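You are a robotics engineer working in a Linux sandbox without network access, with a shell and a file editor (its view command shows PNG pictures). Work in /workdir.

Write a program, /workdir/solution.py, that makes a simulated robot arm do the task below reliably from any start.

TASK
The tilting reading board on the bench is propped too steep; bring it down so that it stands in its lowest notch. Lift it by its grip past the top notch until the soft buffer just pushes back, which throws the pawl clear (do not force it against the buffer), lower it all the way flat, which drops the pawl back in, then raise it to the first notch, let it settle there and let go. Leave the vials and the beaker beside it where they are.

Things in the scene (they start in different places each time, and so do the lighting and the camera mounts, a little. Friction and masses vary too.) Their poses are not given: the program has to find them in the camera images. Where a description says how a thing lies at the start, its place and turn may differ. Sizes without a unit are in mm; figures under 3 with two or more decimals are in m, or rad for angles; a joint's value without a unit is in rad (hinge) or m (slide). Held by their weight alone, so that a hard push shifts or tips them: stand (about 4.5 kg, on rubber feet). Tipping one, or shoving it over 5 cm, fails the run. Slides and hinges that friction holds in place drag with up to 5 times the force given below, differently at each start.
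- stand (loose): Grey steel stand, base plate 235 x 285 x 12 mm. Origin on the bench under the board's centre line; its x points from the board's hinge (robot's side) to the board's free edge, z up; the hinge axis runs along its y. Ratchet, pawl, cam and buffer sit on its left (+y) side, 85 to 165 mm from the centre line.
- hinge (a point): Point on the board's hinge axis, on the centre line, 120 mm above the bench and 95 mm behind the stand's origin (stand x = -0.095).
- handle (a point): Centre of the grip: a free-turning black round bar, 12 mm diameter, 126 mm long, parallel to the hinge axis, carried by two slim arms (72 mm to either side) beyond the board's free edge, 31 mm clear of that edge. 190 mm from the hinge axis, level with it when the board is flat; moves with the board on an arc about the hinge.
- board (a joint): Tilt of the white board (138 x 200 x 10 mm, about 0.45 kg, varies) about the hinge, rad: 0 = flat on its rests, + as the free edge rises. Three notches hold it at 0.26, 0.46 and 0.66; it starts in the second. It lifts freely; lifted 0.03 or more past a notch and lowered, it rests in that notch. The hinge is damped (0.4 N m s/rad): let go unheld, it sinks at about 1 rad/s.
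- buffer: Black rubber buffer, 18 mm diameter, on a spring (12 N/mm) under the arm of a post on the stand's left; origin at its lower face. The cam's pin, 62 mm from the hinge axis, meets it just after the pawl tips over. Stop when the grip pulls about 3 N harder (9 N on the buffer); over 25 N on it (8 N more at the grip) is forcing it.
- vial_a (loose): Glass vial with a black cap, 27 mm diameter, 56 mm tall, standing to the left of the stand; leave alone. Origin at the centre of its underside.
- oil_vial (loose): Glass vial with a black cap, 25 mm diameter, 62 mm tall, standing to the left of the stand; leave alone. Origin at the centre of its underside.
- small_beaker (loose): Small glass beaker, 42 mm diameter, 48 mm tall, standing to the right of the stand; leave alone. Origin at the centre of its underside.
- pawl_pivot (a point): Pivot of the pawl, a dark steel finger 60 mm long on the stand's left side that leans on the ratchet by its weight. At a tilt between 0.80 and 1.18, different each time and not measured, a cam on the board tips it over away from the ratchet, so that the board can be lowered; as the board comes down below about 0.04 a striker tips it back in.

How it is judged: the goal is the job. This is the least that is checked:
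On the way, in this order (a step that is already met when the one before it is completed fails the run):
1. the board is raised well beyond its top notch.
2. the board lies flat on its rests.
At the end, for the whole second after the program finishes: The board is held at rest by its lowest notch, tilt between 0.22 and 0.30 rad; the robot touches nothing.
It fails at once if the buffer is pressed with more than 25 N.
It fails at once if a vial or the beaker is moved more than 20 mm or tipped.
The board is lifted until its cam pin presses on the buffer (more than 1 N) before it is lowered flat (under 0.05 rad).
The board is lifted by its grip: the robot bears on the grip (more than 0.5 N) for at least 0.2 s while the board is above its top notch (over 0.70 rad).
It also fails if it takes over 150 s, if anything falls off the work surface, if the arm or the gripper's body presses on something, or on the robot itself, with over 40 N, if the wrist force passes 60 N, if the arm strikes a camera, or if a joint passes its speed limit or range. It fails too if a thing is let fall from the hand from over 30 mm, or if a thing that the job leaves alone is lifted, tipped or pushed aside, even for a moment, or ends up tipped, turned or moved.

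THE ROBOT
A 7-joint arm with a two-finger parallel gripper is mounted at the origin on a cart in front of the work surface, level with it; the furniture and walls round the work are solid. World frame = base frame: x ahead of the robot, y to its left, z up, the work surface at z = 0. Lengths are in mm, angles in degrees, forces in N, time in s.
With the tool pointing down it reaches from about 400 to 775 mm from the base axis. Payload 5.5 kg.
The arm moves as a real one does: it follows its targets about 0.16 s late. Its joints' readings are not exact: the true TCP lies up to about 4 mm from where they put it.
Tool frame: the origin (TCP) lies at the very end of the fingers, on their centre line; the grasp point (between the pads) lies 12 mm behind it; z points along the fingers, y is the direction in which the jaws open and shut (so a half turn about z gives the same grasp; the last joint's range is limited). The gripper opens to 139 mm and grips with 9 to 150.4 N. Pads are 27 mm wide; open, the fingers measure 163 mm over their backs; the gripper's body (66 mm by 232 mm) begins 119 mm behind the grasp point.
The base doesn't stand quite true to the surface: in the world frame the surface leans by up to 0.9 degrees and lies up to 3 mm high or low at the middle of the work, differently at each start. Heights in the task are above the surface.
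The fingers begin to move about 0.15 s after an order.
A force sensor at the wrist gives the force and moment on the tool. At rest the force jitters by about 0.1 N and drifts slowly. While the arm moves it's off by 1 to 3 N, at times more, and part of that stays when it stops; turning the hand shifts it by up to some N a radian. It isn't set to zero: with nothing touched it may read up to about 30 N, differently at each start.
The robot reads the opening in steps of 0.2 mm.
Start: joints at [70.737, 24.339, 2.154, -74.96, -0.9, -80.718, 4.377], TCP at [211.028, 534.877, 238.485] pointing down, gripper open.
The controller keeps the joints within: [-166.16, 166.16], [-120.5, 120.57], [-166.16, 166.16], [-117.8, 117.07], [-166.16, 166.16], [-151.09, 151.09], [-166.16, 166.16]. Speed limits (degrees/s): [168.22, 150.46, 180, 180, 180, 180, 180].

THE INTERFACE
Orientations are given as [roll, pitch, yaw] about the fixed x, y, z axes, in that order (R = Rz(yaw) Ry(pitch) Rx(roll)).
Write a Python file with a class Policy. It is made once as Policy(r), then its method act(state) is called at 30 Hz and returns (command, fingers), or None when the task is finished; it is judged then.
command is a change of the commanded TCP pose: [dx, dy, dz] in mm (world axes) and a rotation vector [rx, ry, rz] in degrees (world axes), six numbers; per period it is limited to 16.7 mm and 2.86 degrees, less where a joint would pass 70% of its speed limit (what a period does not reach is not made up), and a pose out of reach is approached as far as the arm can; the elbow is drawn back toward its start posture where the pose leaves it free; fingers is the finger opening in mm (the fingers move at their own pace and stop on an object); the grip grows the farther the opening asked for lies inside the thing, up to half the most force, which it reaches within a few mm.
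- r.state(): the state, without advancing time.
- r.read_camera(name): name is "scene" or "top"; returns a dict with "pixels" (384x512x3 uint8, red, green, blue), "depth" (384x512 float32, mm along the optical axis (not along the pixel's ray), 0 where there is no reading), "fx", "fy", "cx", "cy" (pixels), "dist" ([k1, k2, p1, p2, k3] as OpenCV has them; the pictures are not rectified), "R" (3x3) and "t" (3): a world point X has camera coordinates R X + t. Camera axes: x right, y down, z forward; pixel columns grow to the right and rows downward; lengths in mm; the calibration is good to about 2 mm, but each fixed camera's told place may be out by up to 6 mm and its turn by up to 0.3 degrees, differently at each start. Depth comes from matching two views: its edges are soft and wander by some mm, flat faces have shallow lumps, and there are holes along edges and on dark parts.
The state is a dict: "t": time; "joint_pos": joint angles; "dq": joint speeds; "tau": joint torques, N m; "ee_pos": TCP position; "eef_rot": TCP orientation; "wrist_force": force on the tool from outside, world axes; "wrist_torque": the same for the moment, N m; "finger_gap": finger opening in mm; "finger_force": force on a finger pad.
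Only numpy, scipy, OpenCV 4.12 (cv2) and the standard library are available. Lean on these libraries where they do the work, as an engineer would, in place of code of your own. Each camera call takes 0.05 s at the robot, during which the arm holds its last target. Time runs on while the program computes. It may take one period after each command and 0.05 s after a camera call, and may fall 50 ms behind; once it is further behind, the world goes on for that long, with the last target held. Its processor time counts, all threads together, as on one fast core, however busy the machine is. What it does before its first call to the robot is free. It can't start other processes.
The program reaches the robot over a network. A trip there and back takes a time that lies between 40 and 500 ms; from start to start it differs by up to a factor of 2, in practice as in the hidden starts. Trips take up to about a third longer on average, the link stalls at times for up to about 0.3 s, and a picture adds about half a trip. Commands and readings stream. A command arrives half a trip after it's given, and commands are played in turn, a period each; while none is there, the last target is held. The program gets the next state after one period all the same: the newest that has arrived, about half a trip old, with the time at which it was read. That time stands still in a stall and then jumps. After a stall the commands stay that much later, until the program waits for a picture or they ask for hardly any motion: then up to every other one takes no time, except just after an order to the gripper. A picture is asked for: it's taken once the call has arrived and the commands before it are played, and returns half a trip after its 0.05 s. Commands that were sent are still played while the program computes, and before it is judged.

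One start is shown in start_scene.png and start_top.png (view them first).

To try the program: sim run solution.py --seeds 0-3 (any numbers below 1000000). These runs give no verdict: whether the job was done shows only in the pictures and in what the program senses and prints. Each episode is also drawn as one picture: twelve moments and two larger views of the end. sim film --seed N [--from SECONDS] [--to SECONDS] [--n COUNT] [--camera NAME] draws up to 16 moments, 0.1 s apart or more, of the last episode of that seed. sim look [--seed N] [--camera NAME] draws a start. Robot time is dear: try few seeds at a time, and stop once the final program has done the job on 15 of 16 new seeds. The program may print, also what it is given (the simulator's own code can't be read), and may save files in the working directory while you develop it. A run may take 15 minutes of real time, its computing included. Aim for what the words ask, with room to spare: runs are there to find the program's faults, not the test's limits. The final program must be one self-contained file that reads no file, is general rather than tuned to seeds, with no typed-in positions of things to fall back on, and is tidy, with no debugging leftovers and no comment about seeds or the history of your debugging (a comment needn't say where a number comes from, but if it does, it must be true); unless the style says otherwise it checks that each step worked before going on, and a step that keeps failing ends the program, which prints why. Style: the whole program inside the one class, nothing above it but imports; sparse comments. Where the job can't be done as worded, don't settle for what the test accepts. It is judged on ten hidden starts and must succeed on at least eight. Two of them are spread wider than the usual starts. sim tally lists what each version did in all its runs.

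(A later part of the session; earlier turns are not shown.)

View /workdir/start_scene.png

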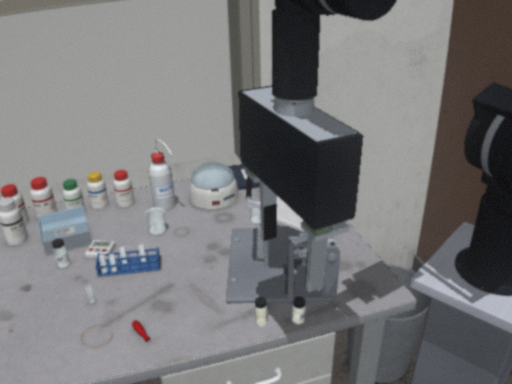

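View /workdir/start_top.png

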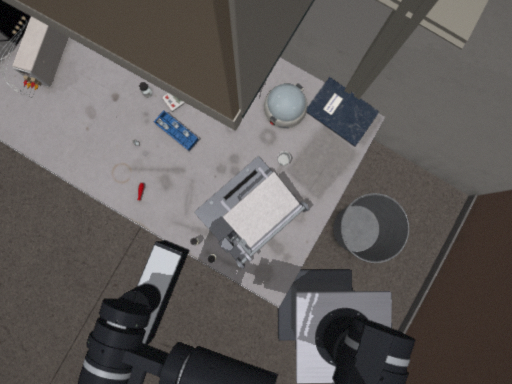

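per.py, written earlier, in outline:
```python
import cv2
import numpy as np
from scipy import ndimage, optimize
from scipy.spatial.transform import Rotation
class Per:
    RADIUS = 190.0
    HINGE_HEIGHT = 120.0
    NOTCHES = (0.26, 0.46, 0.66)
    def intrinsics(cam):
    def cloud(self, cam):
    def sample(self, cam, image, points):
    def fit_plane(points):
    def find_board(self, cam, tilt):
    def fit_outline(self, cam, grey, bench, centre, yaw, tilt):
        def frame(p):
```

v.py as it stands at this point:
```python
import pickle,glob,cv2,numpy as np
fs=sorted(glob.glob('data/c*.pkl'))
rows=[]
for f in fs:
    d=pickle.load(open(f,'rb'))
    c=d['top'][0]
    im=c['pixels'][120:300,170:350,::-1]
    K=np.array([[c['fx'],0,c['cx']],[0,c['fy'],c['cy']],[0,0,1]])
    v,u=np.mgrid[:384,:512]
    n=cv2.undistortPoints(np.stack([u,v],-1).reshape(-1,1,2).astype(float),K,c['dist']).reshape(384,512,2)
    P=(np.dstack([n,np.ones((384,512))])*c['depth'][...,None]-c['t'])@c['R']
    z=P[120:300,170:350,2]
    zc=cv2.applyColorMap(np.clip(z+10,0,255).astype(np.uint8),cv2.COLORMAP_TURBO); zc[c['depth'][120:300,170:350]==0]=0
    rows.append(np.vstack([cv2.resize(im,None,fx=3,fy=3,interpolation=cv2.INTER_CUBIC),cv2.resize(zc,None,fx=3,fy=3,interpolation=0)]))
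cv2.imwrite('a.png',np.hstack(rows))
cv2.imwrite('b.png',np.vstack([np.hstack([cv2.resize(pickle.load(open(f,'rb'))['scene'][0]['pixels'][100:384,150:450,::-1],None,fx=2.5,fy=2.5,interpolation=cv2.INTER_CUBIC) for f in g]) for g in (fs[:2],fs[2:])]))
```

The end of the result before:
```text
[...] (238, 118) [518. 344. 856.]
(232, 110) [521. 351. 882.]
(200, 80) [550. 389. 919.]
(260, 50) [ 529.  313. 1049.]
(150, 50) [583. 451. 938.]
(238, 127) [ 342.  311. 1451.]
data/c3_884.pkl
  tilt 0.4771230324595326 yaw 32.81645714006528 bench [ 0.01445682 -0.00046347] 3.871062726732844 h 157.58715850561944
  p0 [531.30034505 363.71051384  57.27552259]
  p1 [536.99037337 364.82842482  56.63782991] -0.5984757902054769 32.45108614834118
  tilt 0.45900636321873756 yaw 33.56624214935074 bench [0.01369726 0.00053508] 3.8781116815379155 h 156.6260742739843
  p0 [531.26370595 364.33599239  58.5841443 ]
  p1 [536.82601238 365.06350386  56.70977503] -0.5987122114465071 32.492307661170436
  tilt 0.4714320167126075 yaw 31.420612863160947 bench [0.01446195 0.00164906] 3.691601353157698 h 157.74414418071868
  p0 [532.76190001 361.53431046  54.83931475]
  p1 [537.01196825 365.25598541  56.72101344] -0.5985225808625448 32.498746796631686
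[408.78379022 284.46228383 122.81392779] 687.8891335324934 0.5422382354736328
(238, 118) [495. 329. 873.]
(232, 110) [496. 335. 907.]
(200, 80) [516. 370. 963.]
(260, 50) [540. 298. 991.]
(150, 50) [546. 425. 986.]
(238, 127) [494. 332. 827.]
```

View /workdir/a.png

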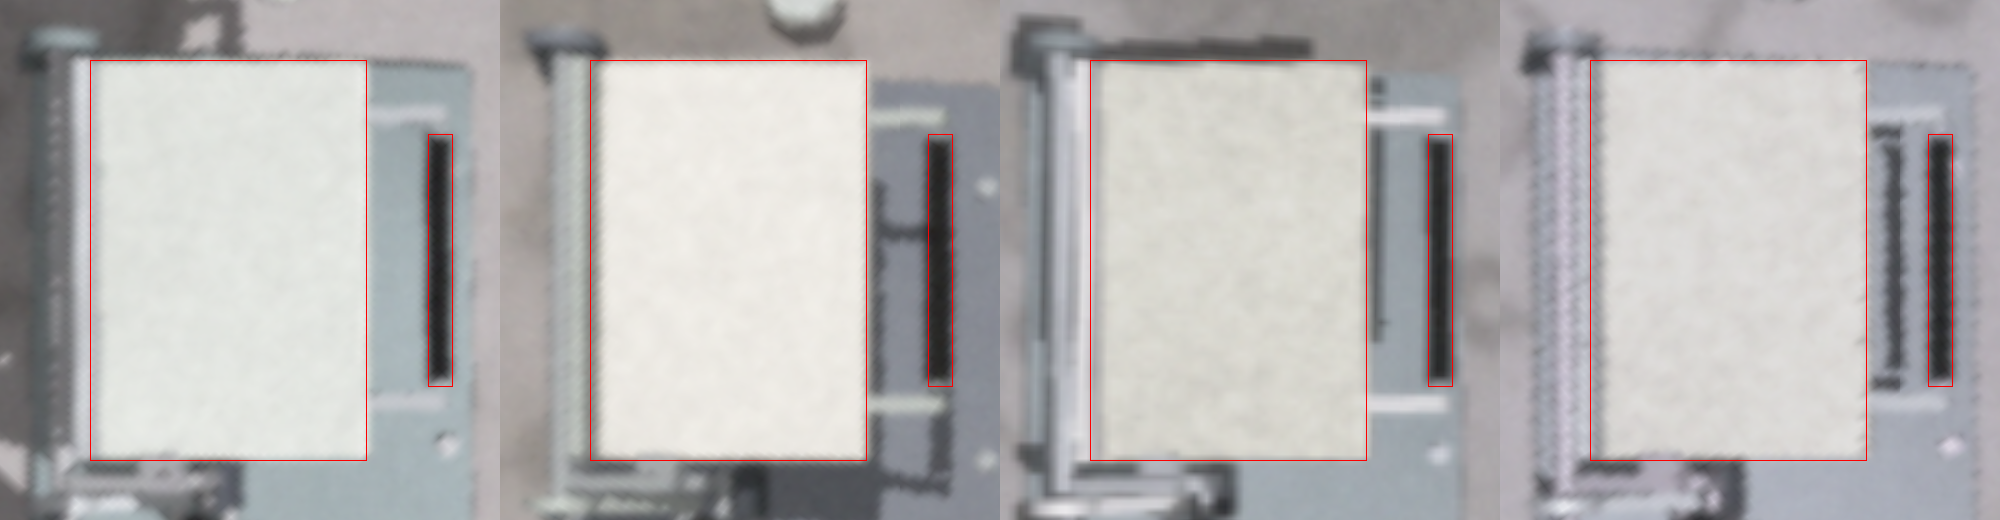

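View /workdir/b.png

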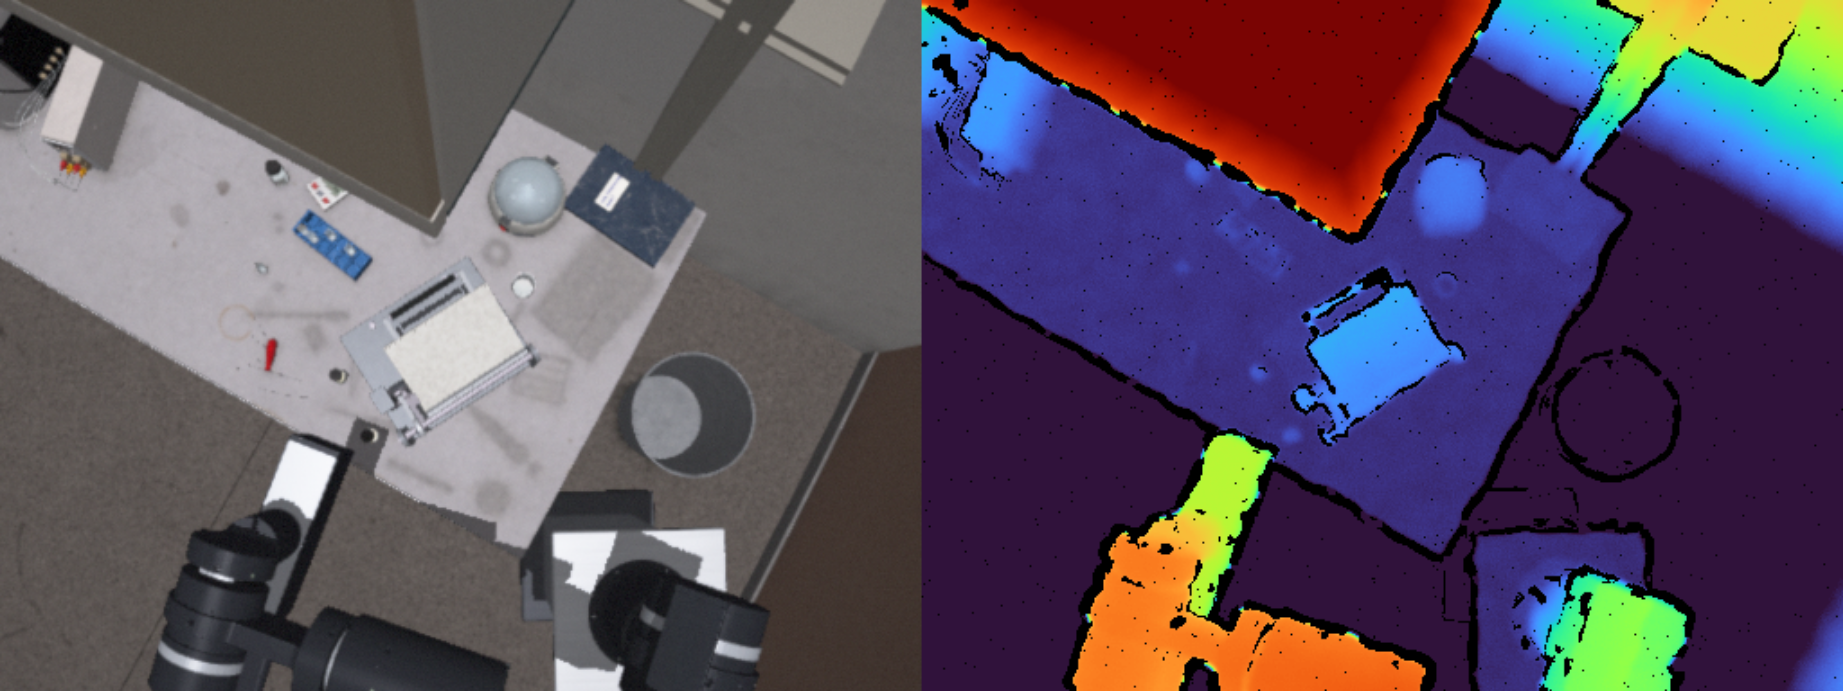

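```bash
cd /workdir; cat > t2.py <<'E'
from per import *
import pickle,glob,time
P=Per(); ims=[]
for f in sorted(glob.glob('data/c*.pkl'))[:4]:
    d=pickle.load(open(f,'rb')); print(f)
    c=d['top'][0]; cl=P.cloud(c); ok=c['depth']>0
    print('cam',-c['R'].T@c['t'], 'scene', -d['scene'][0]['R'].T@d['scene'][0]['t'])
    m=ok&(np.hypot(cl[...,0]-211,cl[...,1]-535)<120); print('wrist top',np.percentile(cl[m][:,2],[50,90,99,100]))
    m=ok&(cl[...,0]>420)&(cl[...,2]>400)&(cl[...,1]>200)&(cl[...,0]<800); print('cab',np.percentile(cl[m][:,2],[0,.1,.5,1,2,5,10]))
    pts=np.vstack([cl[ok],P.cloud(d['scene'][0])[d['scene'][0]['depth']>0]]); col=np.vstack([c['pixels'][ok],d['scene'][0]['pixels'][d['scene'][0]['depth']>0]])[:,::-1]
def view(a,b,sel):
    im=np.full((700,700,3),(200,255,200),np.uint8)
    u=((pts@a+300)/2).astype(int); v=(650-(pts@b)/2).astype(int); m=sel&(u>=0)&(u<700)&(v>=0)&(v<700)
    im[v[m],u[m]]=col[m]
    for k in range(0,1300,100):
        cv2.line(im,(0,650-k//2),(15,650-k//2),(0,0,255));cv2.putText(im,str(k),(16,654-k//2),0,.4,(0,0,255))
        cv2.putText(im,'|'+str(k),((k+300)//2,690),0,.35,(0,0,255))
    return im
a=np.radians(-28); e=np.array([np.cos(a),np.sin(a),0]); g=np.array([-np.sin(a),np.cos(a),0]); z=np.array([0,0,1.])
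cv2.imwrite('a.png',np.hstack([view(e,z,pts[:,2]>-20),view(g,z,(pts[:,2]>-20)&(pts@e<600)),view(np.array([1.,0,0]),np.array([0,1.,0]),pts[:,2]>100)]))
E
python3 t2.py; sim look --seed 3; sim look --seed 3 --camera foo
```

View /workdir/a.png

```text
data/c0_882.pkl
cam [ 324.04676862  289.77022098 1471.66906231] scene [-203.02400138 1026.26147873  744.99055001]
wrist top [706.82628393 734.44360228 747.56382531 753.34520884]
cab [432.31383225 680.27101264 788.15845012 806.0602617  820.56592172
 839.76446282 857.43708129]
data/c1_883.pkl
cam [ 359.60404454  313.80367456 1445.44480344] scene [-171.06527705 1053.27703469  741.40801233]
wrist top [698.51894256 731.16125781 745.57950201 749.76660905]
cab [406.98995578 583.21788522 764.68187655 786.52906357 807.0917151
 829.85085337 848.75168605]
data/c2_878.pkl
cam [ 342.26146934  311.19209317 1451.19449154] scene [-196.20690173 1028.13307202  740.18223105]
wrist top [704.07601619 732.88433596 748.12510853 752.56801531]
cab [403.58132361 561.54416461 745.80728307 785.76628853 812.64053266
 836.86515102 856.39080211]
data/c3_884.pkl
cam [ 321.36168016  298.33769748 1463.01112764] scene [-202.5136294  1042.47138858  734.76971216]
wrist top [705.6733881  734.11781834 746.47357064 753.86298321]
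cab [415.94612112 533.43520594 759.81222998 789.92882642 811.7190243
 835.7150492  854.94271055]
picture: /workdir/pics/look_1.png
refused: cameras: scene, top
```

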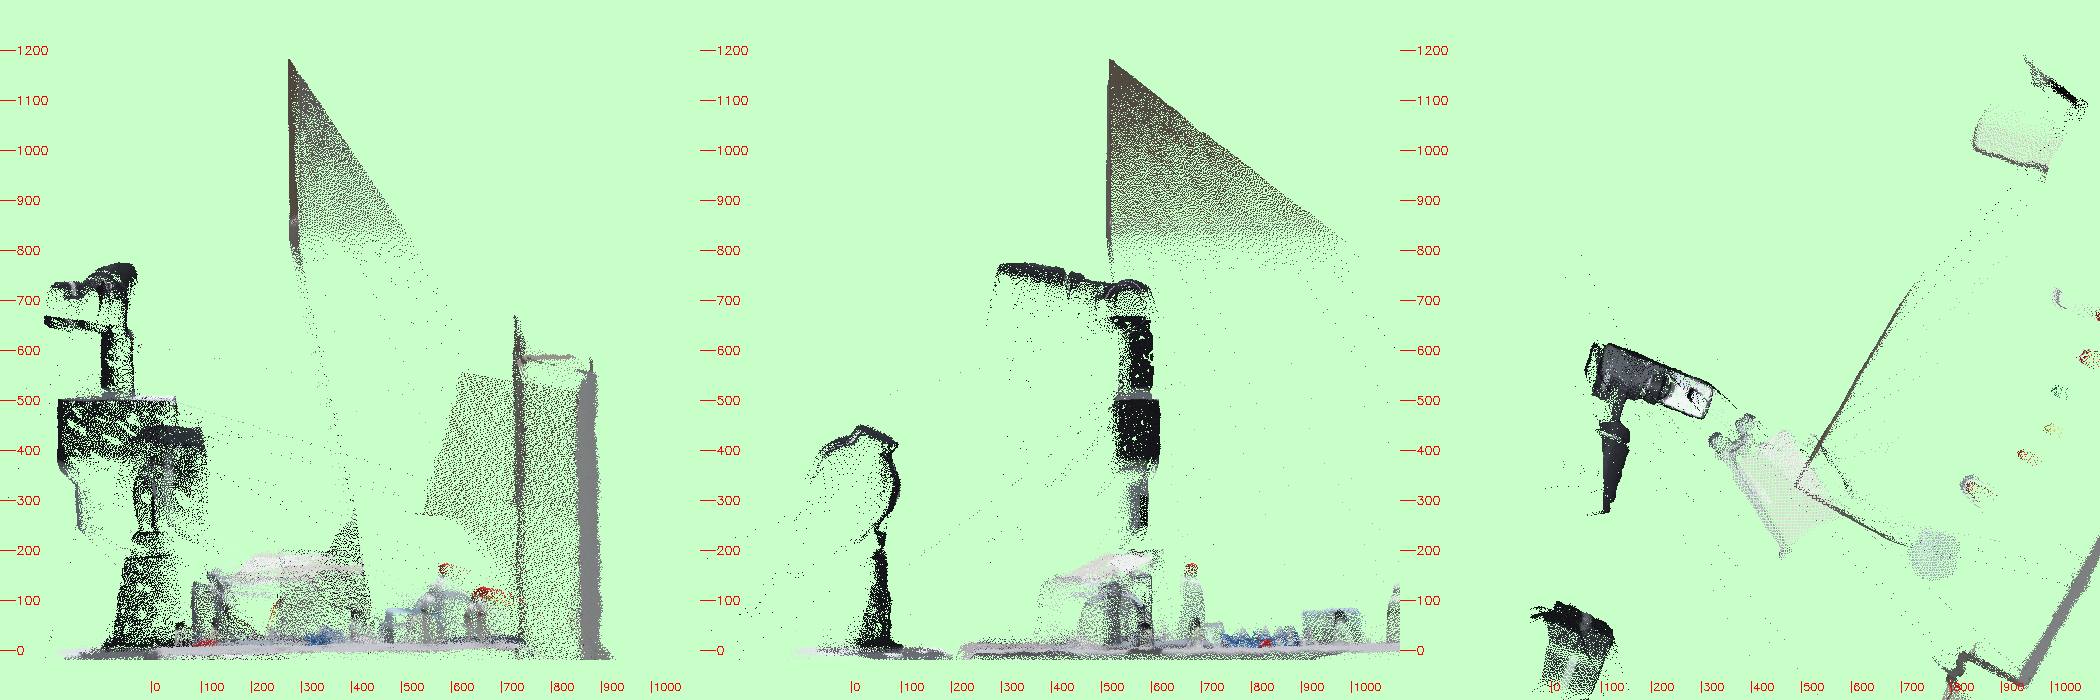

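```bash
cd /workdir; cat > exp.py <<'E'
import sys; sys.path.insert(0,'/workdir')
import pickle, os
E
sed -e '/print(/d' per.py >> exp.py; cat >> exp.py <<'E'

class Policy(Per):
    def __init__(s,r):
        s.r=r; s.st=r.state(); s.cmd=s.st['ee_pos'].copy(); s.rot=Rotation.from_euler('xyz',s.st['eef_rot'],degrees=True)
        s.fing=0.; s.log=[]; s.tag=''; s.g=s.run()
    def act(s,st):
        s.st=st; p,R=s.cmd.copy(),s.rot
        try: next(s.g)
        except StopIteration:
            pickle.dump((s.log,s.H,s.A),open('/workdir/data/e%d.pkl'%os.getpid(),'wb')); print(os.getpid()); return None
        s.log.append((s.tag,s.cmd.copy(),st))
        return np.r_[s.cmd-p,(s.rot*R.inv()).as_rotvec(degrees=True)],s.fing
    def wait(s,T):
        for _ in range(int(T*30)): yield
    def move(s,p,v,R=None,smooth=True):
        p0,R0=s.cmd.copy(),s.rot; w=((R or R0)*R0.inv()).as_rotvec()
        n=int(30*max(np.linalg.norm(p-p0)/v,np.linalg.norm(w)/.5))+1
        for i in range(1,n+1):
            u=i/n
            if smooth:u=u*u*(3-2*u)
            s.cmd=p0+u*(p-p0); s.rot=Rotation.from_rotvec(u*w)*R0; yield
    def F(s): return np.mean([l[2]['wrist_force'] for l in s.log[-5:]],0)
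    def run(s):
        _,H,A=s.find_board(s.r.read_camera('top'),.46); H[2]=120; s.H,s.A=H,A
        arc=lambda t:190*(A[:,0]*np.cos(t)+A[:,2]*np.sin(t))
        bar=H+arc(.46); al=.17
        z=A[:,0]*np.sin(al)-A[:,2]*np.cos(al); j=A[:,0]*np.cos(al)+A[:,2]*np.sin(al)
        R=Rotation.from_matrix(np.c_[np.cross(j,z),j,z])
        yield from s.wait(1)
        s.tag='travel'; yield from s.move(bar+38*j-50*z,110,R); yield from s.wait(2)
        d=-A[:,0]*.8+A[:,2]*.6; p=s.cmd.copy()
        s.tag='free4'; yield from s.move(p+20*d,4,smooth=False); yield from s.wait(1.5)
        s.tag='free15'; yield from s.move(p+50*d,15,smooth=False); yield from s.wait(1.5)
        s.tag='back30'; yield from s.move(p,30); yield from s.wait(1.5)
        s.tag='down'; yield from s.move(bar+38*j+14*z,35); yield from s.wait(1.5)
        s.tag='probe'; f0=s.F()
        while (s.F()-f0)@j<3 and (s.cmd-bar)@j>0:
            s.cmd=s.cmd-j*3/30; yield
        x=(s.st['ee_pos']-bar)@j-18; print('offset',x)
        bar=bar+x*j
        yield from s.wait(1.2)
        s.tag='over'; yield from s.move(bar+28*j+14*z,20); yield from s.move(bar+28*j-25*z,40); s.fing=31
        yield from s.move(bar-25*z,30); yield from s.wait(.5); yield from s.move(bar+14*z,20); yield from s.wait(1.5)
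        s.tag='close'; s.fing=5; yield from s.wait(2.5)
        p=s.cmd.copy(); rad=arc(.46)/190
        s.tag='rad'; yield from s.move(p+rad,2); yield from s.wait(1);  yield from s.move(p-rad,2); yield from s.wait(1); yield from s.move(p,2); yield from s.wait(1)
        s.tag='lift'
        for t in np.arange(.46,.64,4/190/30): s.cmd=p+arc(t)-arc(.46); yield
        yield from s.wait(1.5)
        s.tag='lower'
        for t in np.arange(.64,.45,-4/190/30): s.cmd=p+arc(t)-arc(.46); yield
        yield from s.wait(1.5)
E
cat > plot.py <<'E'
import pickle,sys,cv2,numpy as np
def plot(series,tags,name,W=1900,h=230):
    out=[]
    for title,Y in series:
        Y=np.array(Y,float).reshape(len(Y),-1); im=np.full((h,W,3),255,np.uint8); lo,hi=np.nanmin(Y),np.nanmax(Y); hi+=1e-6
        x=np.linspace(50,W-5,len(Y)); y=lambda v:h-8-(v-lo)/(hi-lo)*(h-16)
        st=10**np.floor(np.log10((hi-lo)/2)); st*= 5 if (hi-lo)/st>14 else 1
        for g in np.arange(np.ceil(lo/st)*st,hi,st):
            cv2.line(im,(50,int(y(g))),(W,int(y(g))),(225,225,225)); cv2.putText(im,'%.3g'%g,(2,int(y(g))+4),0,.4,(0,0,0))
        for i in range(len(tags)):
            if i==0 or tags[i]!=tags[i-1]: cv2.line(im,(int(x[i]),0),(int(x[i]),h),(160,160,160)); cv2.putText(im,tags[i],(int(x[i])+2,h-4),0,.4,(0,0,0))
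        for k in range(Y.shape[1]): cv2.polylines(im,[np.c_[x,y(Y[:,k])].astype(np.int32)],False,[(0,0,220),(0,160,0),(220,0,0),(0,0,0)][k%4])
        cv2.putText(im,title,(60,14),0,.5,(0,0,0)); im[-1]=0; out.append(im)
    cv2.imwrite(name,np.vstack(out))
if __name__=='__main__':
    log,H,A=pickle.load(open(sys.argv[1],'rb'))
    tags=[l[0] for l in log]; C=np.array([l[1] for l in log]); g=lambda k:np.array([l[2][k] for l in log])
    P=g('ee_pos'); F=(g('wrist_force')-g('wrist_force')[tags.index('close')])@A; q=(P-H)@A; th=np.arctan2(q[:,2]+14,q[:,0])
    Fr=np.c_[F[:,0]*np.cos(th)+F[:,2]*np.sin(th),F[:,1],-F[:,0]*np.sin(th)+F[:,2]*np.cos(th)]
    plot([('pos',q),('cmd-pos',np.clip((C-P)@A,-4,4)),('F xyz',F),('F rad,lat,tan',Fr),('lag',np.arange(len(log))/30-g('t')),('gap,force',np.c_[np.minimum(g('finger_gap'),40),g('finger_force')])],tags,'a.png')
    print(g('joint_pos')[-1],g('finger_gap')[-1])
E
sim run exp.py --seeds 0; python3 plot.py $(ls -t data/e*.pkl|head -1)
```

View /workdir/a.png

```text
seed 0: ran (72.53 s, 0.36 s of it while the program computed)
  peaks (forces smoothed over 0.04 s; joint_speed as a share of its limit): {'wrist_N': 11.0, 'joint_speed': 0.12}
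  printed:
    offset -5.52481214232497
    1055
seed 0 drawn, picture: /workdir/pics/film_5_0.png
1 run
[ 29.05891822  26.77651314  -1.32583545 -80.85513181  -4.24790158
 -63.60281832 -59.70730693] 10.32
```

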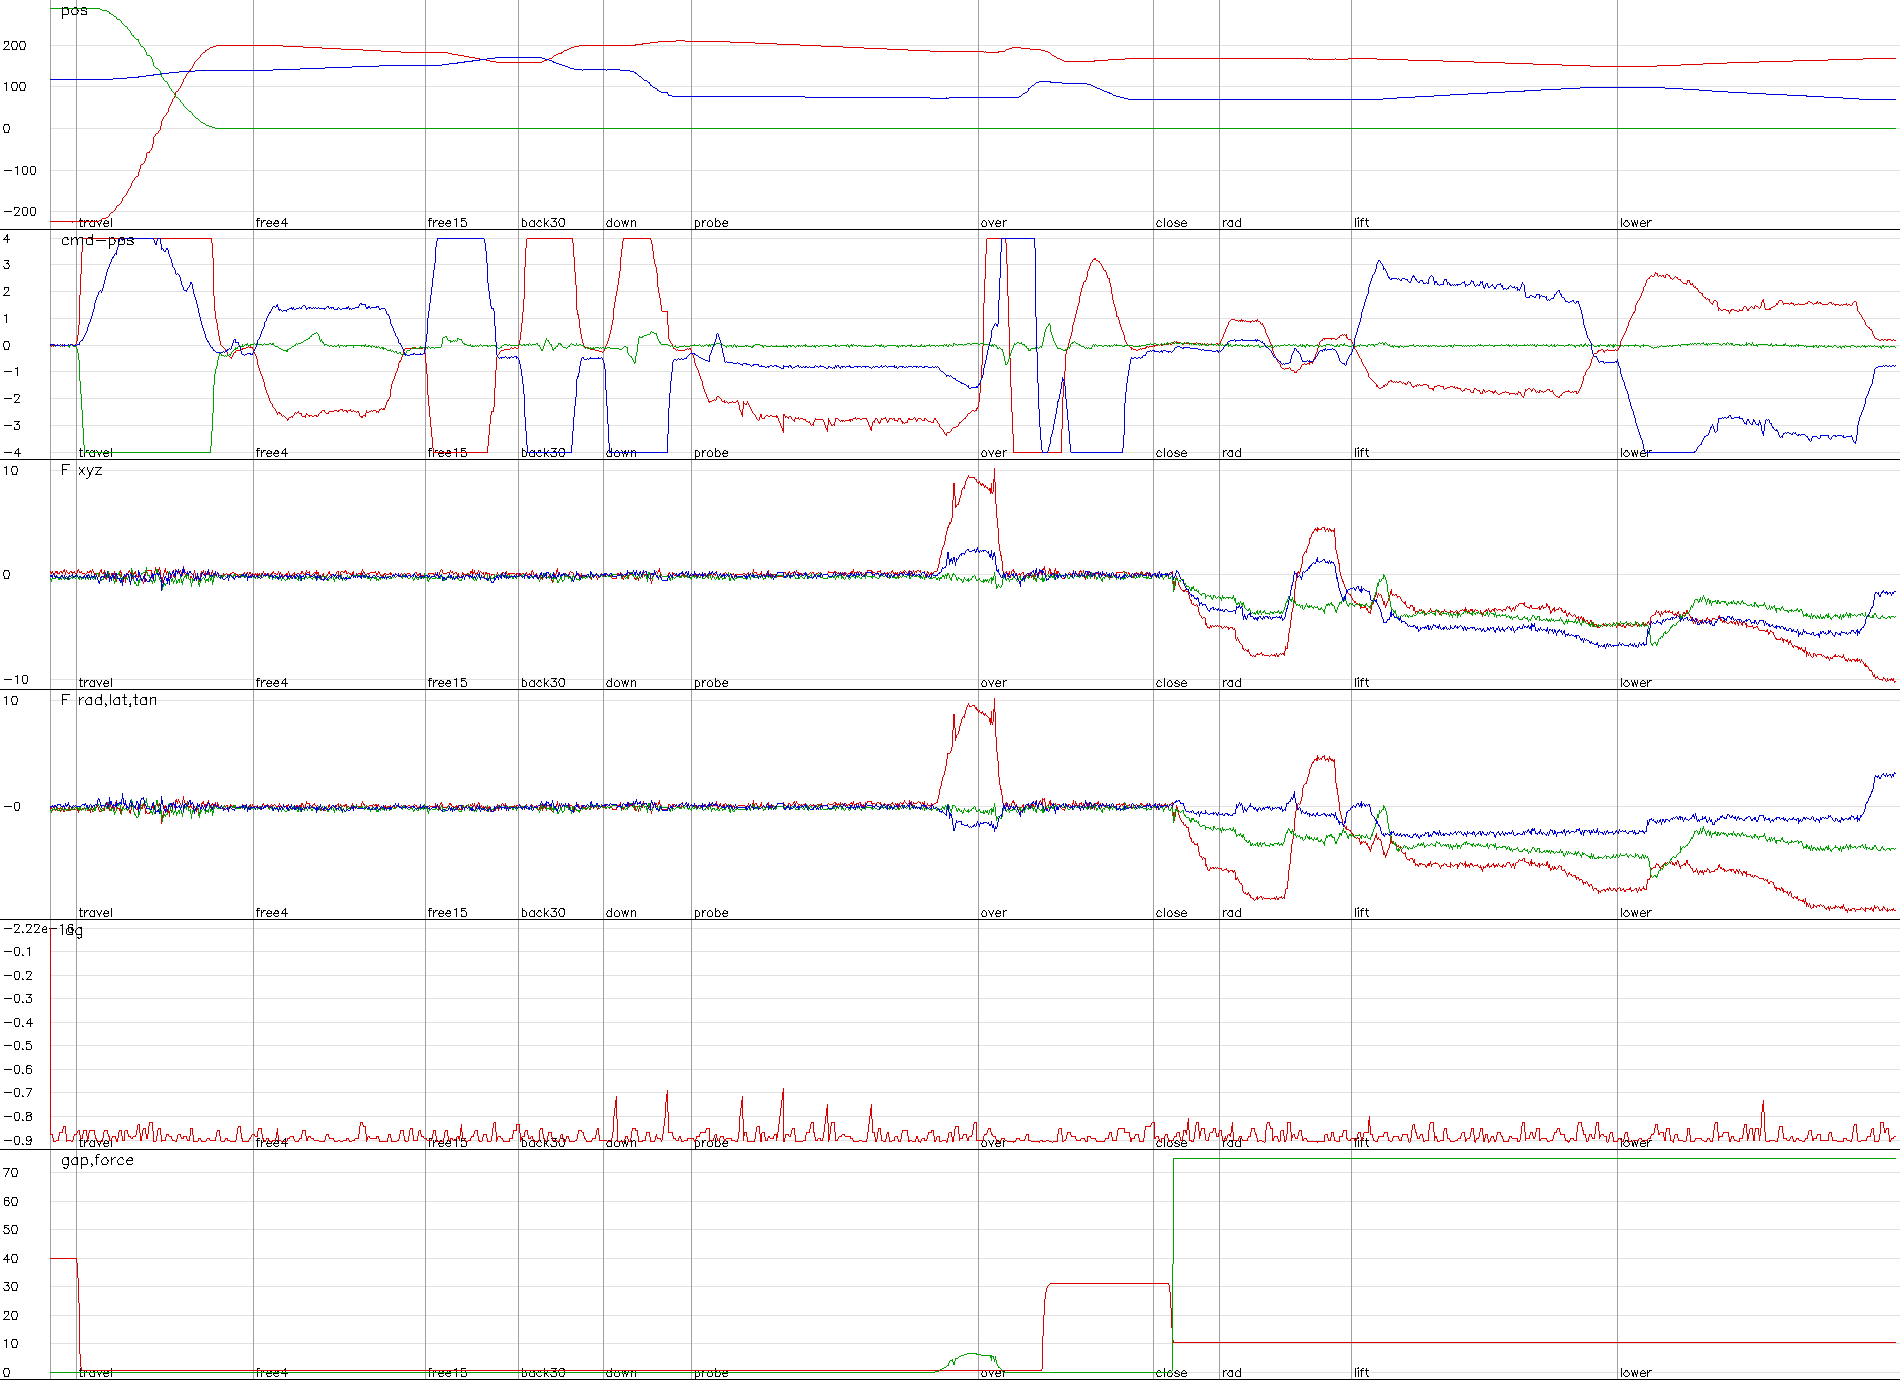

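View /workdir/pics/film_5_0.png

```bash
cd /workdir; cat > t3.py <<'E'
from per import *
import pickle,glob
P=Per()
ims=[]
for f in sorted(glob.glob('data/c*.pkl'))[:4]:
    c=pickle.load(open(f,'rb'))['top'][0]; cl=P.cloud(c)
    m=(c['depth']>0)&(cl[...,2]>900)&(cl[...,0]>420)&(cl[...,0]<800); q=cl[m]
    a=np.radians(-28); e=np.array([np.cos(a),np.sin(a),0]); g=np.array([-np.sin(a),np.cos(a),0])
    fr=q[(q@g>540)]; pf=np.polyfit(fr@g,fr@e,1); print(pf, np.median((q@g)[q@e>300]))
    G,Z=np.meshgrid(np.arange(480,800.),np.arange(1000,700,-1.))
    pts=G.reshape(-1,1)*g+np.polyval(pf,G).reshape(-1,1)*e+Z.reshape(-1,1)*[0,0,1]
    im=np.dstack([P.sample(c,c['pixels'][...,k],pts).reshape(G.shape) for k in (2,1,0)]).copy()
    for z in range(750,1000,25): cv2.putText(im,'-%d'%z,(0,1000-z+4),0,.4,(0,0,255))
    ims.append(im)
cv2.imwrite('b.png',np.hstack(ims))
E
python3 t3.py | grep -v '^  '
```

View /workdir/b.png

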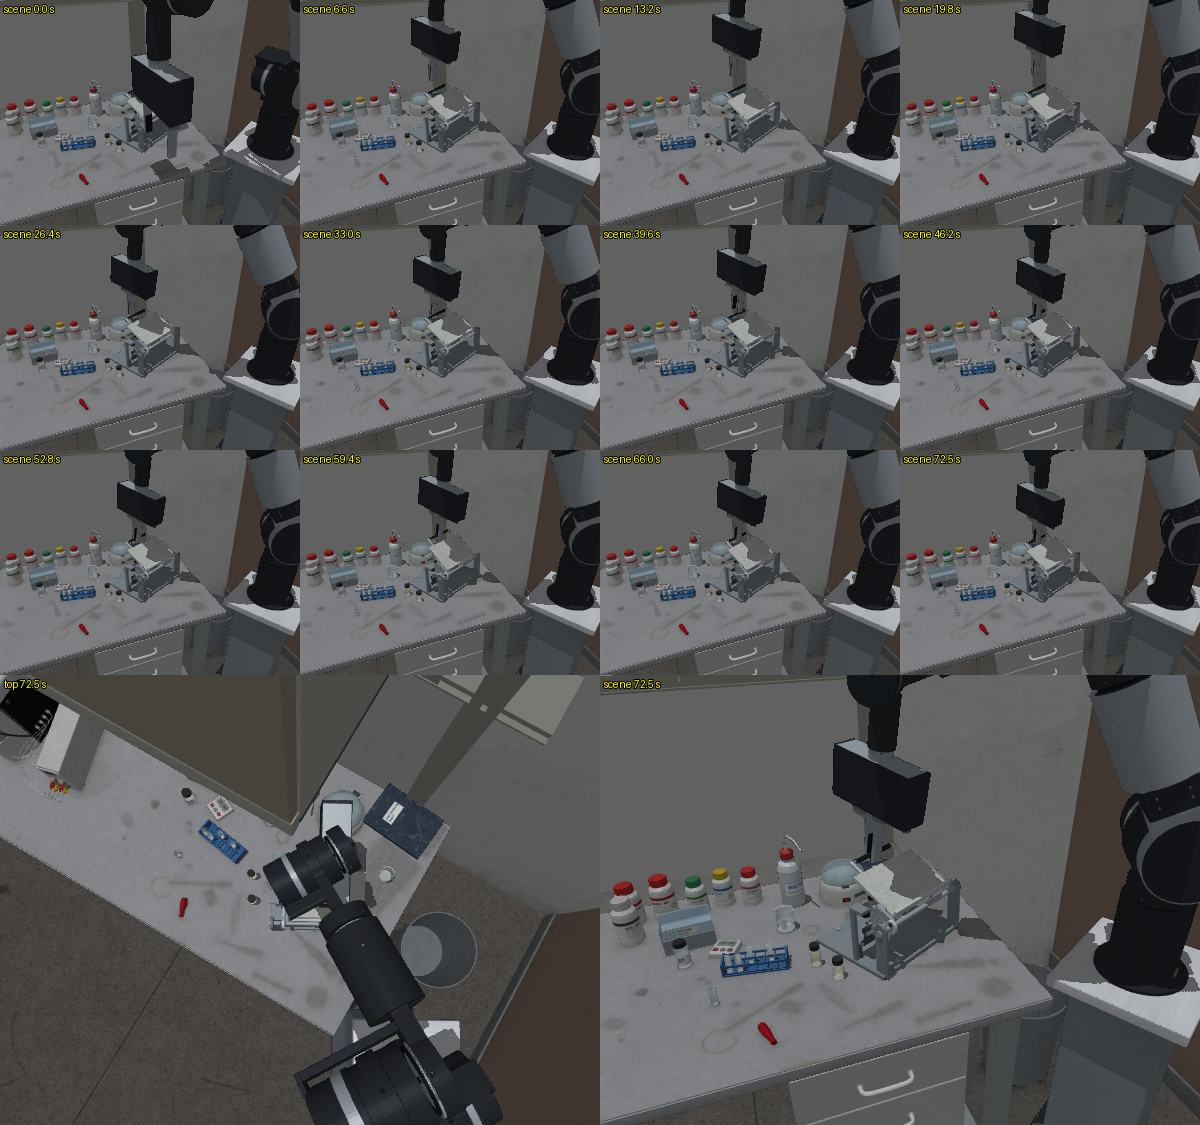

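```text
[3.51314988e-02 2.75753725e+02] 521.6458278039515
[5.80767861e-03 2.95074147e+02] 539.4165515033383
[3.67335777e-02 2.77575164e+02] 599.0179339833501
[4.12047859e-02 2.56444400e+02] 516.3531184156075
```

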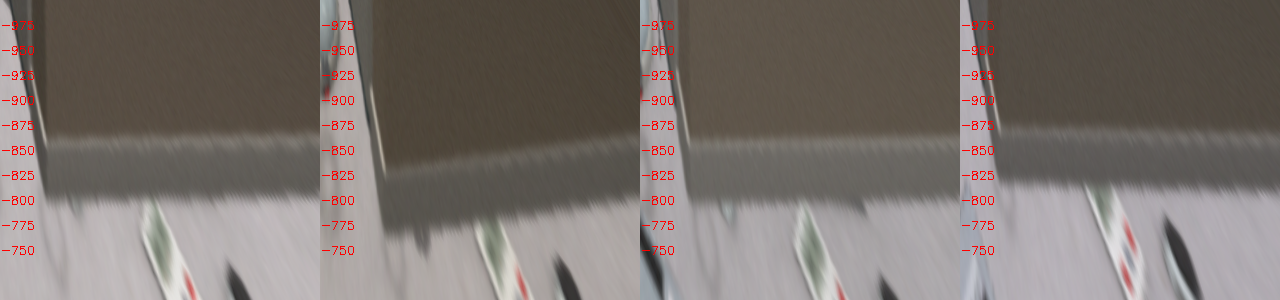

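```bash
cd /workdir; cat > solution.py <<'E'
from collections import deque

import cv2
import numpy as np
from scipy import ndimage, optimize
from scipy.spatial.transform import Rotation


class Policy:
    """Brings the reading board down to its lowest notch. Units: mm, rad, N, s."""

    PERIOD = 1 / 30
    RADIUS = 190.0
    HINGE_HEIGHT = 120.0
    LOW_NOTCH, START_NOTCH, TOP_NOTCH = 0.26, 0.46, 0.66
    BAR_RADIUS = 6.0
    FINGER_THICKNESS = 12.0
    GRASP_DEPTH = 15.0
    SHUT, GRIPPING, AJAR = 1.0, 5.0, 31.0
    LEAN = 0.25  # leaning the hand back keeps the wrist clear of the wall cabinet
    BUFFER_STIFFNESS = 12 * (62 / 190) ** 2  # as felt at the grip
    STOP_FORCE = 2.6
    YIELD_RATE = 0.05  # mm/s per N of load across the arc
    MAX_FORCE = 35.0

    class Failure(Exception):
        pass

    def __init__(self, r):
        self.robot = r
        self.state = r.state()
        self.recent = deque([self.state], maxlen=4)
        self.target = np.array(self.state["ee_pos"], float)
        self.rotation = Rotation.from_euler("xyz", self.state["eef_rot"], degrees=True)
        self.home = (self.target, self.rotation)
        self.force_zero = np.array(self.state["wrist_force"], float)
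        self.fingers = self.SHUT
        self.axes = self.jaw = self.approach = self.pivot = self.tilt_target = None
        self.job = self.run()

    def act(self, state):
        if state["t"] > self.state["t"]:
            self.recent.append(state)
        self.state = state
        target, rotation = self.target, self.rotation
        try:
            if np.linalg.norm(self.force()) > self.MAX_FORCE:
                raise self.Failure("the force on the hand is too high")
            next(self.job)
        except StopIteration:
            return None
        except self.Failure as failure:
            print(f"Stopped at {state['t']:.0f} s: {failure}.")
            return None
        turn = (self.rotation * rotation.inv()).as_rotvec(degrees=True)
        return np.r_[self.target - target, turn], self.fingers

    # The job

    def run(self):
        yield from self.attempt(self.take_grip, "could not get hold of the grip")
        yield from self.attempt(self.throw_pawl, "the pawl still catches after lifting to the buffer")
        yield from self.attempt(self.seat_board, "the lowest notch does not catch the board")
        yield from self.let_go()
        board = self.find_board(self.LOW_NOTCH)
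        if board is None:
            raise self.Failure("after letting go, the board is not seen in its lowest notch")
        print(f"Done: the camera sees the board at {board['tilt']:.2f} rad.")

    def attempt(self, step, complaint):
        for _ in range(2):
            if (yield from step()):
                return
            print(f"Attempt failed: {complaint}.")
        raise self.Failure(complaint)

    def take_grip(self):
        board = self.find_board(self.START_NOTCH)
        if board is None:
            raise self.Failure("the board is not seen in its second notch")
        self.axes = board["axes"]
        bar = board["hinge"] + self.RADIUS * self.radial(self.START_NOTCH)
        self.jaw, self.approach = self.radial(self.LEAN), -self.tangent(self.LEAN)
        hand = np.c_[np.cross(self.jaw, self.approach), self.jaw, self.approach]
        if hand[:2, 0] @ bar[:2] < 0:
            hand[:, :2] *= -1

        # The camera is too coarse for the gap behind the bar, so touch the bar from outside first.
        self.fingers = self.SHUT
        touching = self.BAR_RADIUS + self.FINGER_THICKNESS + self.SHUT / 2
        depth = self.GRASP_DEPTH * self.approach
        outside = bar + (touching + 24) * self.jaw
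        yield from self.move(outside - 45 * self.approach, 120, Rotation.from_matrix(hand))
        yield from self.arrive()
        yield from self.move(outside + depth, 45)
        yield from self.arrive()
        yield from self.zero_force()
        if (yield from self.probe(-self.jaw, 46)):
            offset = (self.position() - bar) @ self.jaw - touching
            print(f"Touched the grip {offset:+.1f} mm from where it was seen.")
            bar = bar + offset * self.jaw
            outside = bar + (touching + 8) * self.jaw
            yield from self.move(outside + depth, 25)
            yield from self.move(outside - 28 * self.approach, 45)
            yield from self.move(bar - 28 * self.approach, 40)
            yield from self.open_fingers()
            yield from self.move(bar + depth, 35)
            yield from self.arrive()
            yield from self.zero_force()
            self.fingers = self.GRIPPING
            if (yield from self.wait_for(self.holding, 3)):
                self.tilt_target = self.START_NOTCH
                self.pivot = self.target - self.RADIUS * self.radial(self.START_NOTCH)
                yield from self.hold(1.5)
                return True
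            yield from self.open_fingers()
        yield from self.go_home()
        return False

    def throw_pawl(self):
        yield from self.swing(0.75, 15)
        if not (yield from self.feel(1.35, 4.5)):
            raise self.Failure("the buffer was not felt")
        yield from self.hold(0.5)
        print(f"Met the buffer at {self.tilt():.3f} rad.")
        yield from self.swing(self.TOP_NOTCH + 0.045, 20)
        return not (yield from self.feel(self.TOP_NOTCH - 0.035, 4))

    def seat_board(self):
        yield from self.swing(0.05, 20)
        if not (yield from self.feel(-0.05, 2)):
            raise self.Failure("the rests were not felt")
        flat = self.tilt_target = self.tilt()
        if flat > 0.035:
            raise self.Failure("the board is blocked before it lies flat")
        print(f"Flat on the rests at {flat:.3f} rad.")
        yield from self.hold(1)
        notch = flat + self.LOW_NOTCH
        yield from self.swing(notch + 0.08, 20)
        yield from self.swing(notch + 0.04, 10)
        if not (yield from self.feel(notch - 0.04, 2)):
            return False
        self.tilt_target = self.tilt()
        print(f"Caught by the notch {self.tilt() - flat:.3f} rad above flat.")
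        yield from self.hold(1.5)
        return True

    def let_go(self):
        yield from self.open_fingers()
        yield from self.go_home()

    # Sensing

    def position(self):
        return np.mean([state["ee_pos"] for state in self.recent], axis=0)

    def force(self):
        return np.mean([state["wrist_force"] for state in self.recent], axis=0) - self.force_zero

    def holding(self):
        return abs(self.state["finger_gap"] - 2 * self.BAR_RADIUS) < 4 and self.state["finger_force"] > 15

    def radial(self, tilt):
        return self.axes @ [np.cos(tilt), 0, np.sin(tilt)]

    def tangent(self, tilt):
        return self.radial(tilt + np.pi / 2)

    def tilt(self):
        x, _, z = (self.position() - self.pivot) @ self.axes
        return np.arctan2(z, x)

    # Free motion

    def wait_for(self, condition, timeout):
        for _ in range(round(timeout / self.PERIOD)):
            if condition():
                return True
            yield
        return False

    def ramp(self, duration):
        u = np.linspace(0, 1, int(duration / self.PERIOD) + 2)[1:]
        return u * u * (3 - 2 * u)

    def move(self, goal, speed, rotation=None):
        start, start_rotation = self.target, self.rotation
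        turn = np.zeros(3) if rotation is None else (rotation * start_rotation.inv()).as_rotvec()
        for u in self.ramp(max(np.linalg.norm(goal - start) / speed, np.linalg.norm(turn) / 0.5)):
            self.target = start + u * (goal - start)
            self.rotation = Rotation.from_rotvec(u * turn) * start_rotation
            yield

    def arrive(self):
        if not (yield from self.wait_for(lambda: np.linalg.norm(self.position() - self.target) < 2.5, 4)):
            raise self.Failure("the arm does not reach its target")

    def zero_force(self):
        readings = []
        for _ in range(20):
            readings.append(self.state["wrist_force"])
            yield
        self.force_zero = np.mean(readings[-10:], axis=0)

    def probe(self, direction, distance):
        start = self.target
        while (self.target - start) @ direction < distance:
            if -self.force() @ direction > self.STOP_FORCE:
                return True
            if (self.target - self.position()) @ direction < 3.5:
                self.target = self.target + 3.5 * self.PERIOD * direction
            yield
        return False

    def open_fingers(self):
        self.fingers = self.AJAR
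        if not (yield from self.wait_for(lambda: self.state["finger_gap"] > self.AJAR - 3, 3)):
            raise self.Failure("the fingers do not open")

    def go_home(self):
        position, rotation = self.home
        rise = max(position[2] - self.target[2], 60)
        yield from self.move(self.target - rise * self.approach, 50)
        yield from self.move(position, 120, rotation)
        yield from self.arrive()

    # Motion with the grip in hand

    def follow_arc(self, tilt):
        """Aims at a tilt for one period, shifting the arc to shed loads across it."""
        if not self.holding():
            raise self.Failure("the grip slipped out of the fingers")
        for axis in (self.radial(self.tilt()), self.axes[:, 1]):
            load = self.force() @ axis
            self.pivot = self.pivot + self.YIELD_RATE * self.PERIOD * (load - np.clip(load, -1, 1)) * axis
        self.tilt_target = tilt
        self.target = self.pivot + self.RADIUS * self.radial(tilt)
        yield

    def hold(self, duration):
        for _ in range(round(duration / self.PERIOD)):
            yield from self.follow_arc(self.tilt_target)

    def swing(self, goal, speed):
        start = self.tilt_target
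        for u in self.ramp(abs(goal - start) * self.RADIUS / speed):
            yield from self.follow_arc(start + u * (goal - start))
        for _ in range(20):
            yield from self.hold(0.2)
            if abs(self.tilt() - goal) < 0.012:
                return
        raise self.Failure("the board does not follow the hand")

    def feel(self, limit, speed):
        """Creeps toward a tilt; returns True once something pushes back, False at the limit.

        The target leads the last reading by no more than it takes to reach the stopping force
        on the buffer, so a slow or stalled link cannot cause an overshoot.
        """
        sign = np.sign(limit - self.tilt_target)
        travels, drags = [], []
        for _ in range(round(70 / self.PERIOD)):
            tilt = self.tilt()
            if sign * (tilt - limit) > 0:
                return False
            travels.append(sign * tilt * self.RADIUS)
            drags.append(-sign * self.force() @ self.tangent(tilt))
            behind = travels[-1] - np.array(travels)
            free = np.array(drags)[(behind > 4) & (behind < 10)]
            extra = drags[-1] - np.median(free if len(free) else drags[:15])
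            if extra > self.STOP_FORCE:
                return True
            lead = (self.STOP_FORCE + 1 - max(extra, 0)) / self.BUFFER_STIFFNESS
            room = lead - sign * (self.tilt_target - tilt) * self.RADIUS
            step = np.clip(room, 0, speed * self.PERIOD)
            yield from self.follow_arc(self.tilt_target + sign * step / self.RADIUS)
        raise self.Failure("the board does not follow the hand")

    # Vision

    def find_board(self, tilt):
        """Looks for the board at about this tilt; returns its hinge, the stand's axes and the tilt seen."""
        for _ in range(3):
            camera = self.robot.read_camera("top")
            cloud = self.point_cloud(camera)
            height = cloud[..., 2]
            usable = (camera["depth"] > 0) & (np.linalg.norm(cloud[..., :2], axis=2) < 1000)
            low = cloud[usable & (np.abs(height) < 20)][::3]
            raised = ndimage.binary_closing(usable & (height > 105) & (height < 230))
            labels, count = ndimage.label(ndimage.binary_erosion(raised, np.ones((3, 3)), iterations=7))
            boards = []
            for label in range(1, count + 1):
                face = cloud[usable & (labels == label)]
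                if len(face) < 400:
                    continue
                centre = face.mean(axis=0)[:2]
                distance = np.linalg.norm(low[:, :2] - centre, axis=1)
                around = low[(distance > 190) & (distance < 400)]
                if len(around) < 200:
                    continue
                bench = self.fit_plane(around)
                slope = self.fit_plane(face)[:2] - bench[:2]
                seen = np.arctan(np.linalg.norm(slope))
                if abs(seen - tilt) < 0.09:
                    board = self.fit_outline(camera, bench, centre, np.arctan2(slope[1], slope[0]), tilt)
                    boards.append(dict(board, tilt=seen))
            best = max(boards, key=lambda board: board["contrast"], default=None)
            if best is not None and best["contrast"] > 0.25:
                return best
        return None

    def fit_outline(self, camera, bench, centre, yaw, tilt):
        """Fits the edges of the white board and the black bar to the picture."""
        # Each pair is a light point and a dark point astride an edge, in the board's frame.
        pairs = [([150, y, 5], [156, y, 5]) for y in np.linspace(-96, 96, 30)]
        for side in (-1, 1):
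            pairs += [([x, side * 97, 5], [x, side * 103, 5]) for x in np.linspace(35, 148, 20)]
            pairs += [([190 + side * 9, y, 0], [190 + side * 3, y, 0]) for y in np.linspace(-58, 58, 24)]
        model = Rotation.from_euler("y", -tilt).apply(np.reshape(pairs, (-1, 3)))
        shade = np.log(cv2.cvtColor(camera["pixels"], cv2.COLOR_RGB2GRAY) + 10.0)
        up = np.r_[-bench[:2], 1] / np.linalg.norm(np.r_[bench[:2], 1])
        bench_height = bench @ np.r_[centre, 1]

        def pose(shift):
            heading = yaw + shift[2] / 100
            left = np.cross(up, [np.cos(heading), np.sin(heading), 0])
            left /= np.linalg.norm(left)
            axes = np.c_[np.cross(left, up), left, up]
            return np.r_[centre + shift[:2], bench_height] + axes @ [-72, 0, self.HINGE_HEIGHT], axes

        def cost(shift, image):
            hinge, axes = pose(shift)
            values = self.sample(camera, image, model @ axes.T + hinge)
            return -np.mean(np.tanh(2 * (values[::2] - values[1::2])))

        coarse = optimize.brute(cost, [(-24, 24), (-24, 24), (-12, 12)], (cv2.GaussianBlur(shade, (0, 0), 1.0),),
                                Ns=13, finish=None)
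        simplex = coarse + np.vstack([np.zeros(3), 2 * np.eye(3)])
        fine = optimize.minimize(cost, coarse, (cv2.GaussianBlur(shade, (0, 0), 0.6),), method="Nelder-Mead",
                                 options={"initial_simplex": simplex, "xatol": 0.02})
        hinge, axes = pose(fine.x)
        # The bench is known to lie near z = 0 more closely than the camera can measure it.
        hinge[2] -= 0.7 * bench_height
        return {"hinge": hinge, "axes": axes, "contrast": -fine.fun}

    @staticmethod
    def fit_plane(points):
        design = np.c_[points[:, :2], np.ones(len(points))]
        return optimize.least_squares(lambda plane: design @ plane - points[:, 2],
                                      np.linalg.lstsq(design, points[:, 2], rcond=None)[0],
                                      jac=lambda plane: design.copy(), loss="cauchy", f_scale=3).x

    @staticmethod
    def intrinsics(camera):
        return np.array([[camera["fx"], 0, camera["cx"]], [0, camera["fy"], camera["cy"]], [0, 0, 1]])

    def point_cloud(self, camera):
        rows, columns = camera["depth"].shape
        pixels = np.dstack(np.meshgrid(np.arange(columns), np.arange(rows))).astype(float)
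        rays = cv2.undistortPoints(pixels.reshape(-1, 1, 2), self.intrinsics(camera), camera["dist"])
        rays = np.dstack([rays.reshape(rows, columns, 2), np.ones((rows, columns))])
        return (rays * camera["depth"][..., None] - camera["t"]) @ camera["R"]

    def sample(self, camera, image, points):
        pixels = cv2.projectPoints(points, cv2.Rodrigues(camera["R"])[0], camera["t"],
                                   self.intrinsics(camera), camera["dist"])[0][:, 0]
        return ndimage.map_coordinates(image, pixels[:, ::-1].T, order=1, mode="nearest")
E
cat > tail.py <<'E'


import pickle, os
Base = Policy
class Policy(Base):
    def __init__(s, r):
        s.log=[]; s.cams=[]
        class R:
            state=staticmethod(r.state)
            def read_camera(_, n):
                c=r.read_camera(n); s.cams.append(c); return c
        super().__init__(R())
    def act(s, st):
        out=super().act(st)
        g=s.job; names=[]
        while g is not None and getattr(g,'gi_frame',None) is not None:
            names.append(g.gi_code.co_name); g=g.gi_yieldfrom
        tag=next((n for n in names if n in('swing','feel','probe','move','hold','arrive')),'')
        s.log.append((tag,s.target,st,s.force_zero,s.pivot,s.axes))
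        if out is None:
            pickle.dump((s.log,s.cams),open('/workdir/data/r%d.pkl'%os.getpid(),'wb')); print('log',os.getpid())
        return out
E
cat > plot2.py <<'E'
from plot import *
def load(f):
    log,cams=pickle.load(open(f,'rb')); A=log[-1][5]
    tags=[l[0] for l in log]; C=np.array([l[1] for l in log]); g=lambda k:np.array([l[2][k] for l in log])
    p0=next(l[4] for l in log if l[4] is not None); piv=np.array([p0 if l[4] is None else l[4] for l in log])
    P=g('ee_pos'); F=(g('wrist_force')-np.array([l[3] for l in log]))@A; q=(P-piv)@A; th=np.arctan2(q[:,2],q[:,0])
    Fr=np.c_[F[:,0]*np.cos(th)+F[:,2]*np.sin(th),F[:,1],-F[:,0]*np.sin(th)+F[:,2]*np.cos(th)]
    return locals()
if __name__=='__main__':
    S=[]
    for n,f in enumerate(sys.argv[1:]):
        d=load('data/r%s.pkl'%f); globals().update(d)
        plot([('tilt',np.clip(th,-.1,1.4)),('F rad,lat',Fr[:,:2]),('F tan',Fr[:,2]),('pivot',(piv-p0)@A)],tags,'p%d.png'%n,h=200)
        J=g('joint_pos'); print(f,J.min(0).round(),J.max(0).round())
    cv2.imwrite('a.png',np.vstack([cv2.imread('p%d.png'%n) for n in range(len(sys.argv)-1)]))
E
cat > t4.py <<'E'
import solution,pickle,glob,time,numpy as np
for f in sorted(glob.glob('data/c*.pkl')):
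    d=pickle.load(open(f,'rb'))
    for c in d['top']:
        class R:
            def state(s): return d['st']
            def read_camera(s,n): return c
        t=time.time(); b=solution.Policy(R()).find_board(.46); A=b['axes']
        print(b['hinge'].round(1),np.degrees(np.arctan2(A[1,0],A[0,0])).round(2),A[:2,2].round(4),round(b['tilt'],3),round(b['contrast'],2),round(time.time()-t,2))
E
python3 t4.py && cat solution.py tail.py > dev.py && sim run dev.py --seeds 1-2
```

```text
[407.9 303.3 120.7] 41.98 [-0.0051 -0.0137] 0.432 0.65 1.08
[407.9 303.2 120.7] 41.99 [-0.004  -0.0131] 0.441 0.65 0.88
[407.9 303.3 120.7] 41.96 [-0.0058 -0.0136] 0.449 0.65 0.78
[381.  185.8 121.2] 56.61 [ 0.0099 -0.0014] 0.43 0.76 0.83
[380.9 185.6 121.4] 56.63 [ 0.012 -0.   ] 0.461 0.76 0.92
[380.9 185.8 121.4] 56.63 [ 0.0114 -0.0014] 0.455 0.76 0.82
[432.4 243.1 121.6] -0.74 [-0.0047 -0.0045] 0.455 0.72 0.83
[432.4 243.  121.6] -0.74 [-0.0044 -0.0038] 0.471 0.72 0.79
[432.4 243.1 121.6] -0.77 [-0.0042 -0.0033] 0.449 0.72 0.81
[408.8 284.4 120.2] 32.46 [-0.0154  0.001 ] 0.48 0.6 0.86
[408.7 284.4 120.3] 32.49 [-0.0134  0.0001] 0.469 0.6 0.79
[408.8 284.5 120.1] 32.48 [-0.015  -0.0008] 0.476 0.6 0.81
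seed 1: ran (90.39 s, 1.25 s of it while the program computed)
  peaks (forces smoothed over 0.04 s; joint_speed as a share of its limit): {'wrist_N': 16.24, 'joint_speed': 0.13}
  printed:
    Touched the grip -6.5 mm from where it was seen.
    Met the buffer at 1.118 rad.
    Flat on the rests at 0.010 rad.
    Caught by the notch 0.246 rad above flat.
    Done: the camera sees the board at 0.25 rad.
    log 1146
seed 2: ran (88.61 s, 1.62 s of it while the program computed)
  peaks (forces smoothed over 0.04 s; joint_speed as a share of its limit): {'wrist_N': 14.82, 'joint_speed': 0.16}
  printed:
    Touched the grip -7.8 mm from where it was seen.
    Met the buffer at 1.055 rad.
    Flat on the rests at 0.009 rad.
    Caught by the notch 0.247 rad above flat.
    Done: the camera sees the board at 0.28 rad.
    log 1147
seed 1 drawn, picture: /workdir/pics/film_7_1.png
seed 2 drawn, picture: /workdir/pics/film_7_2.png
2 run
```

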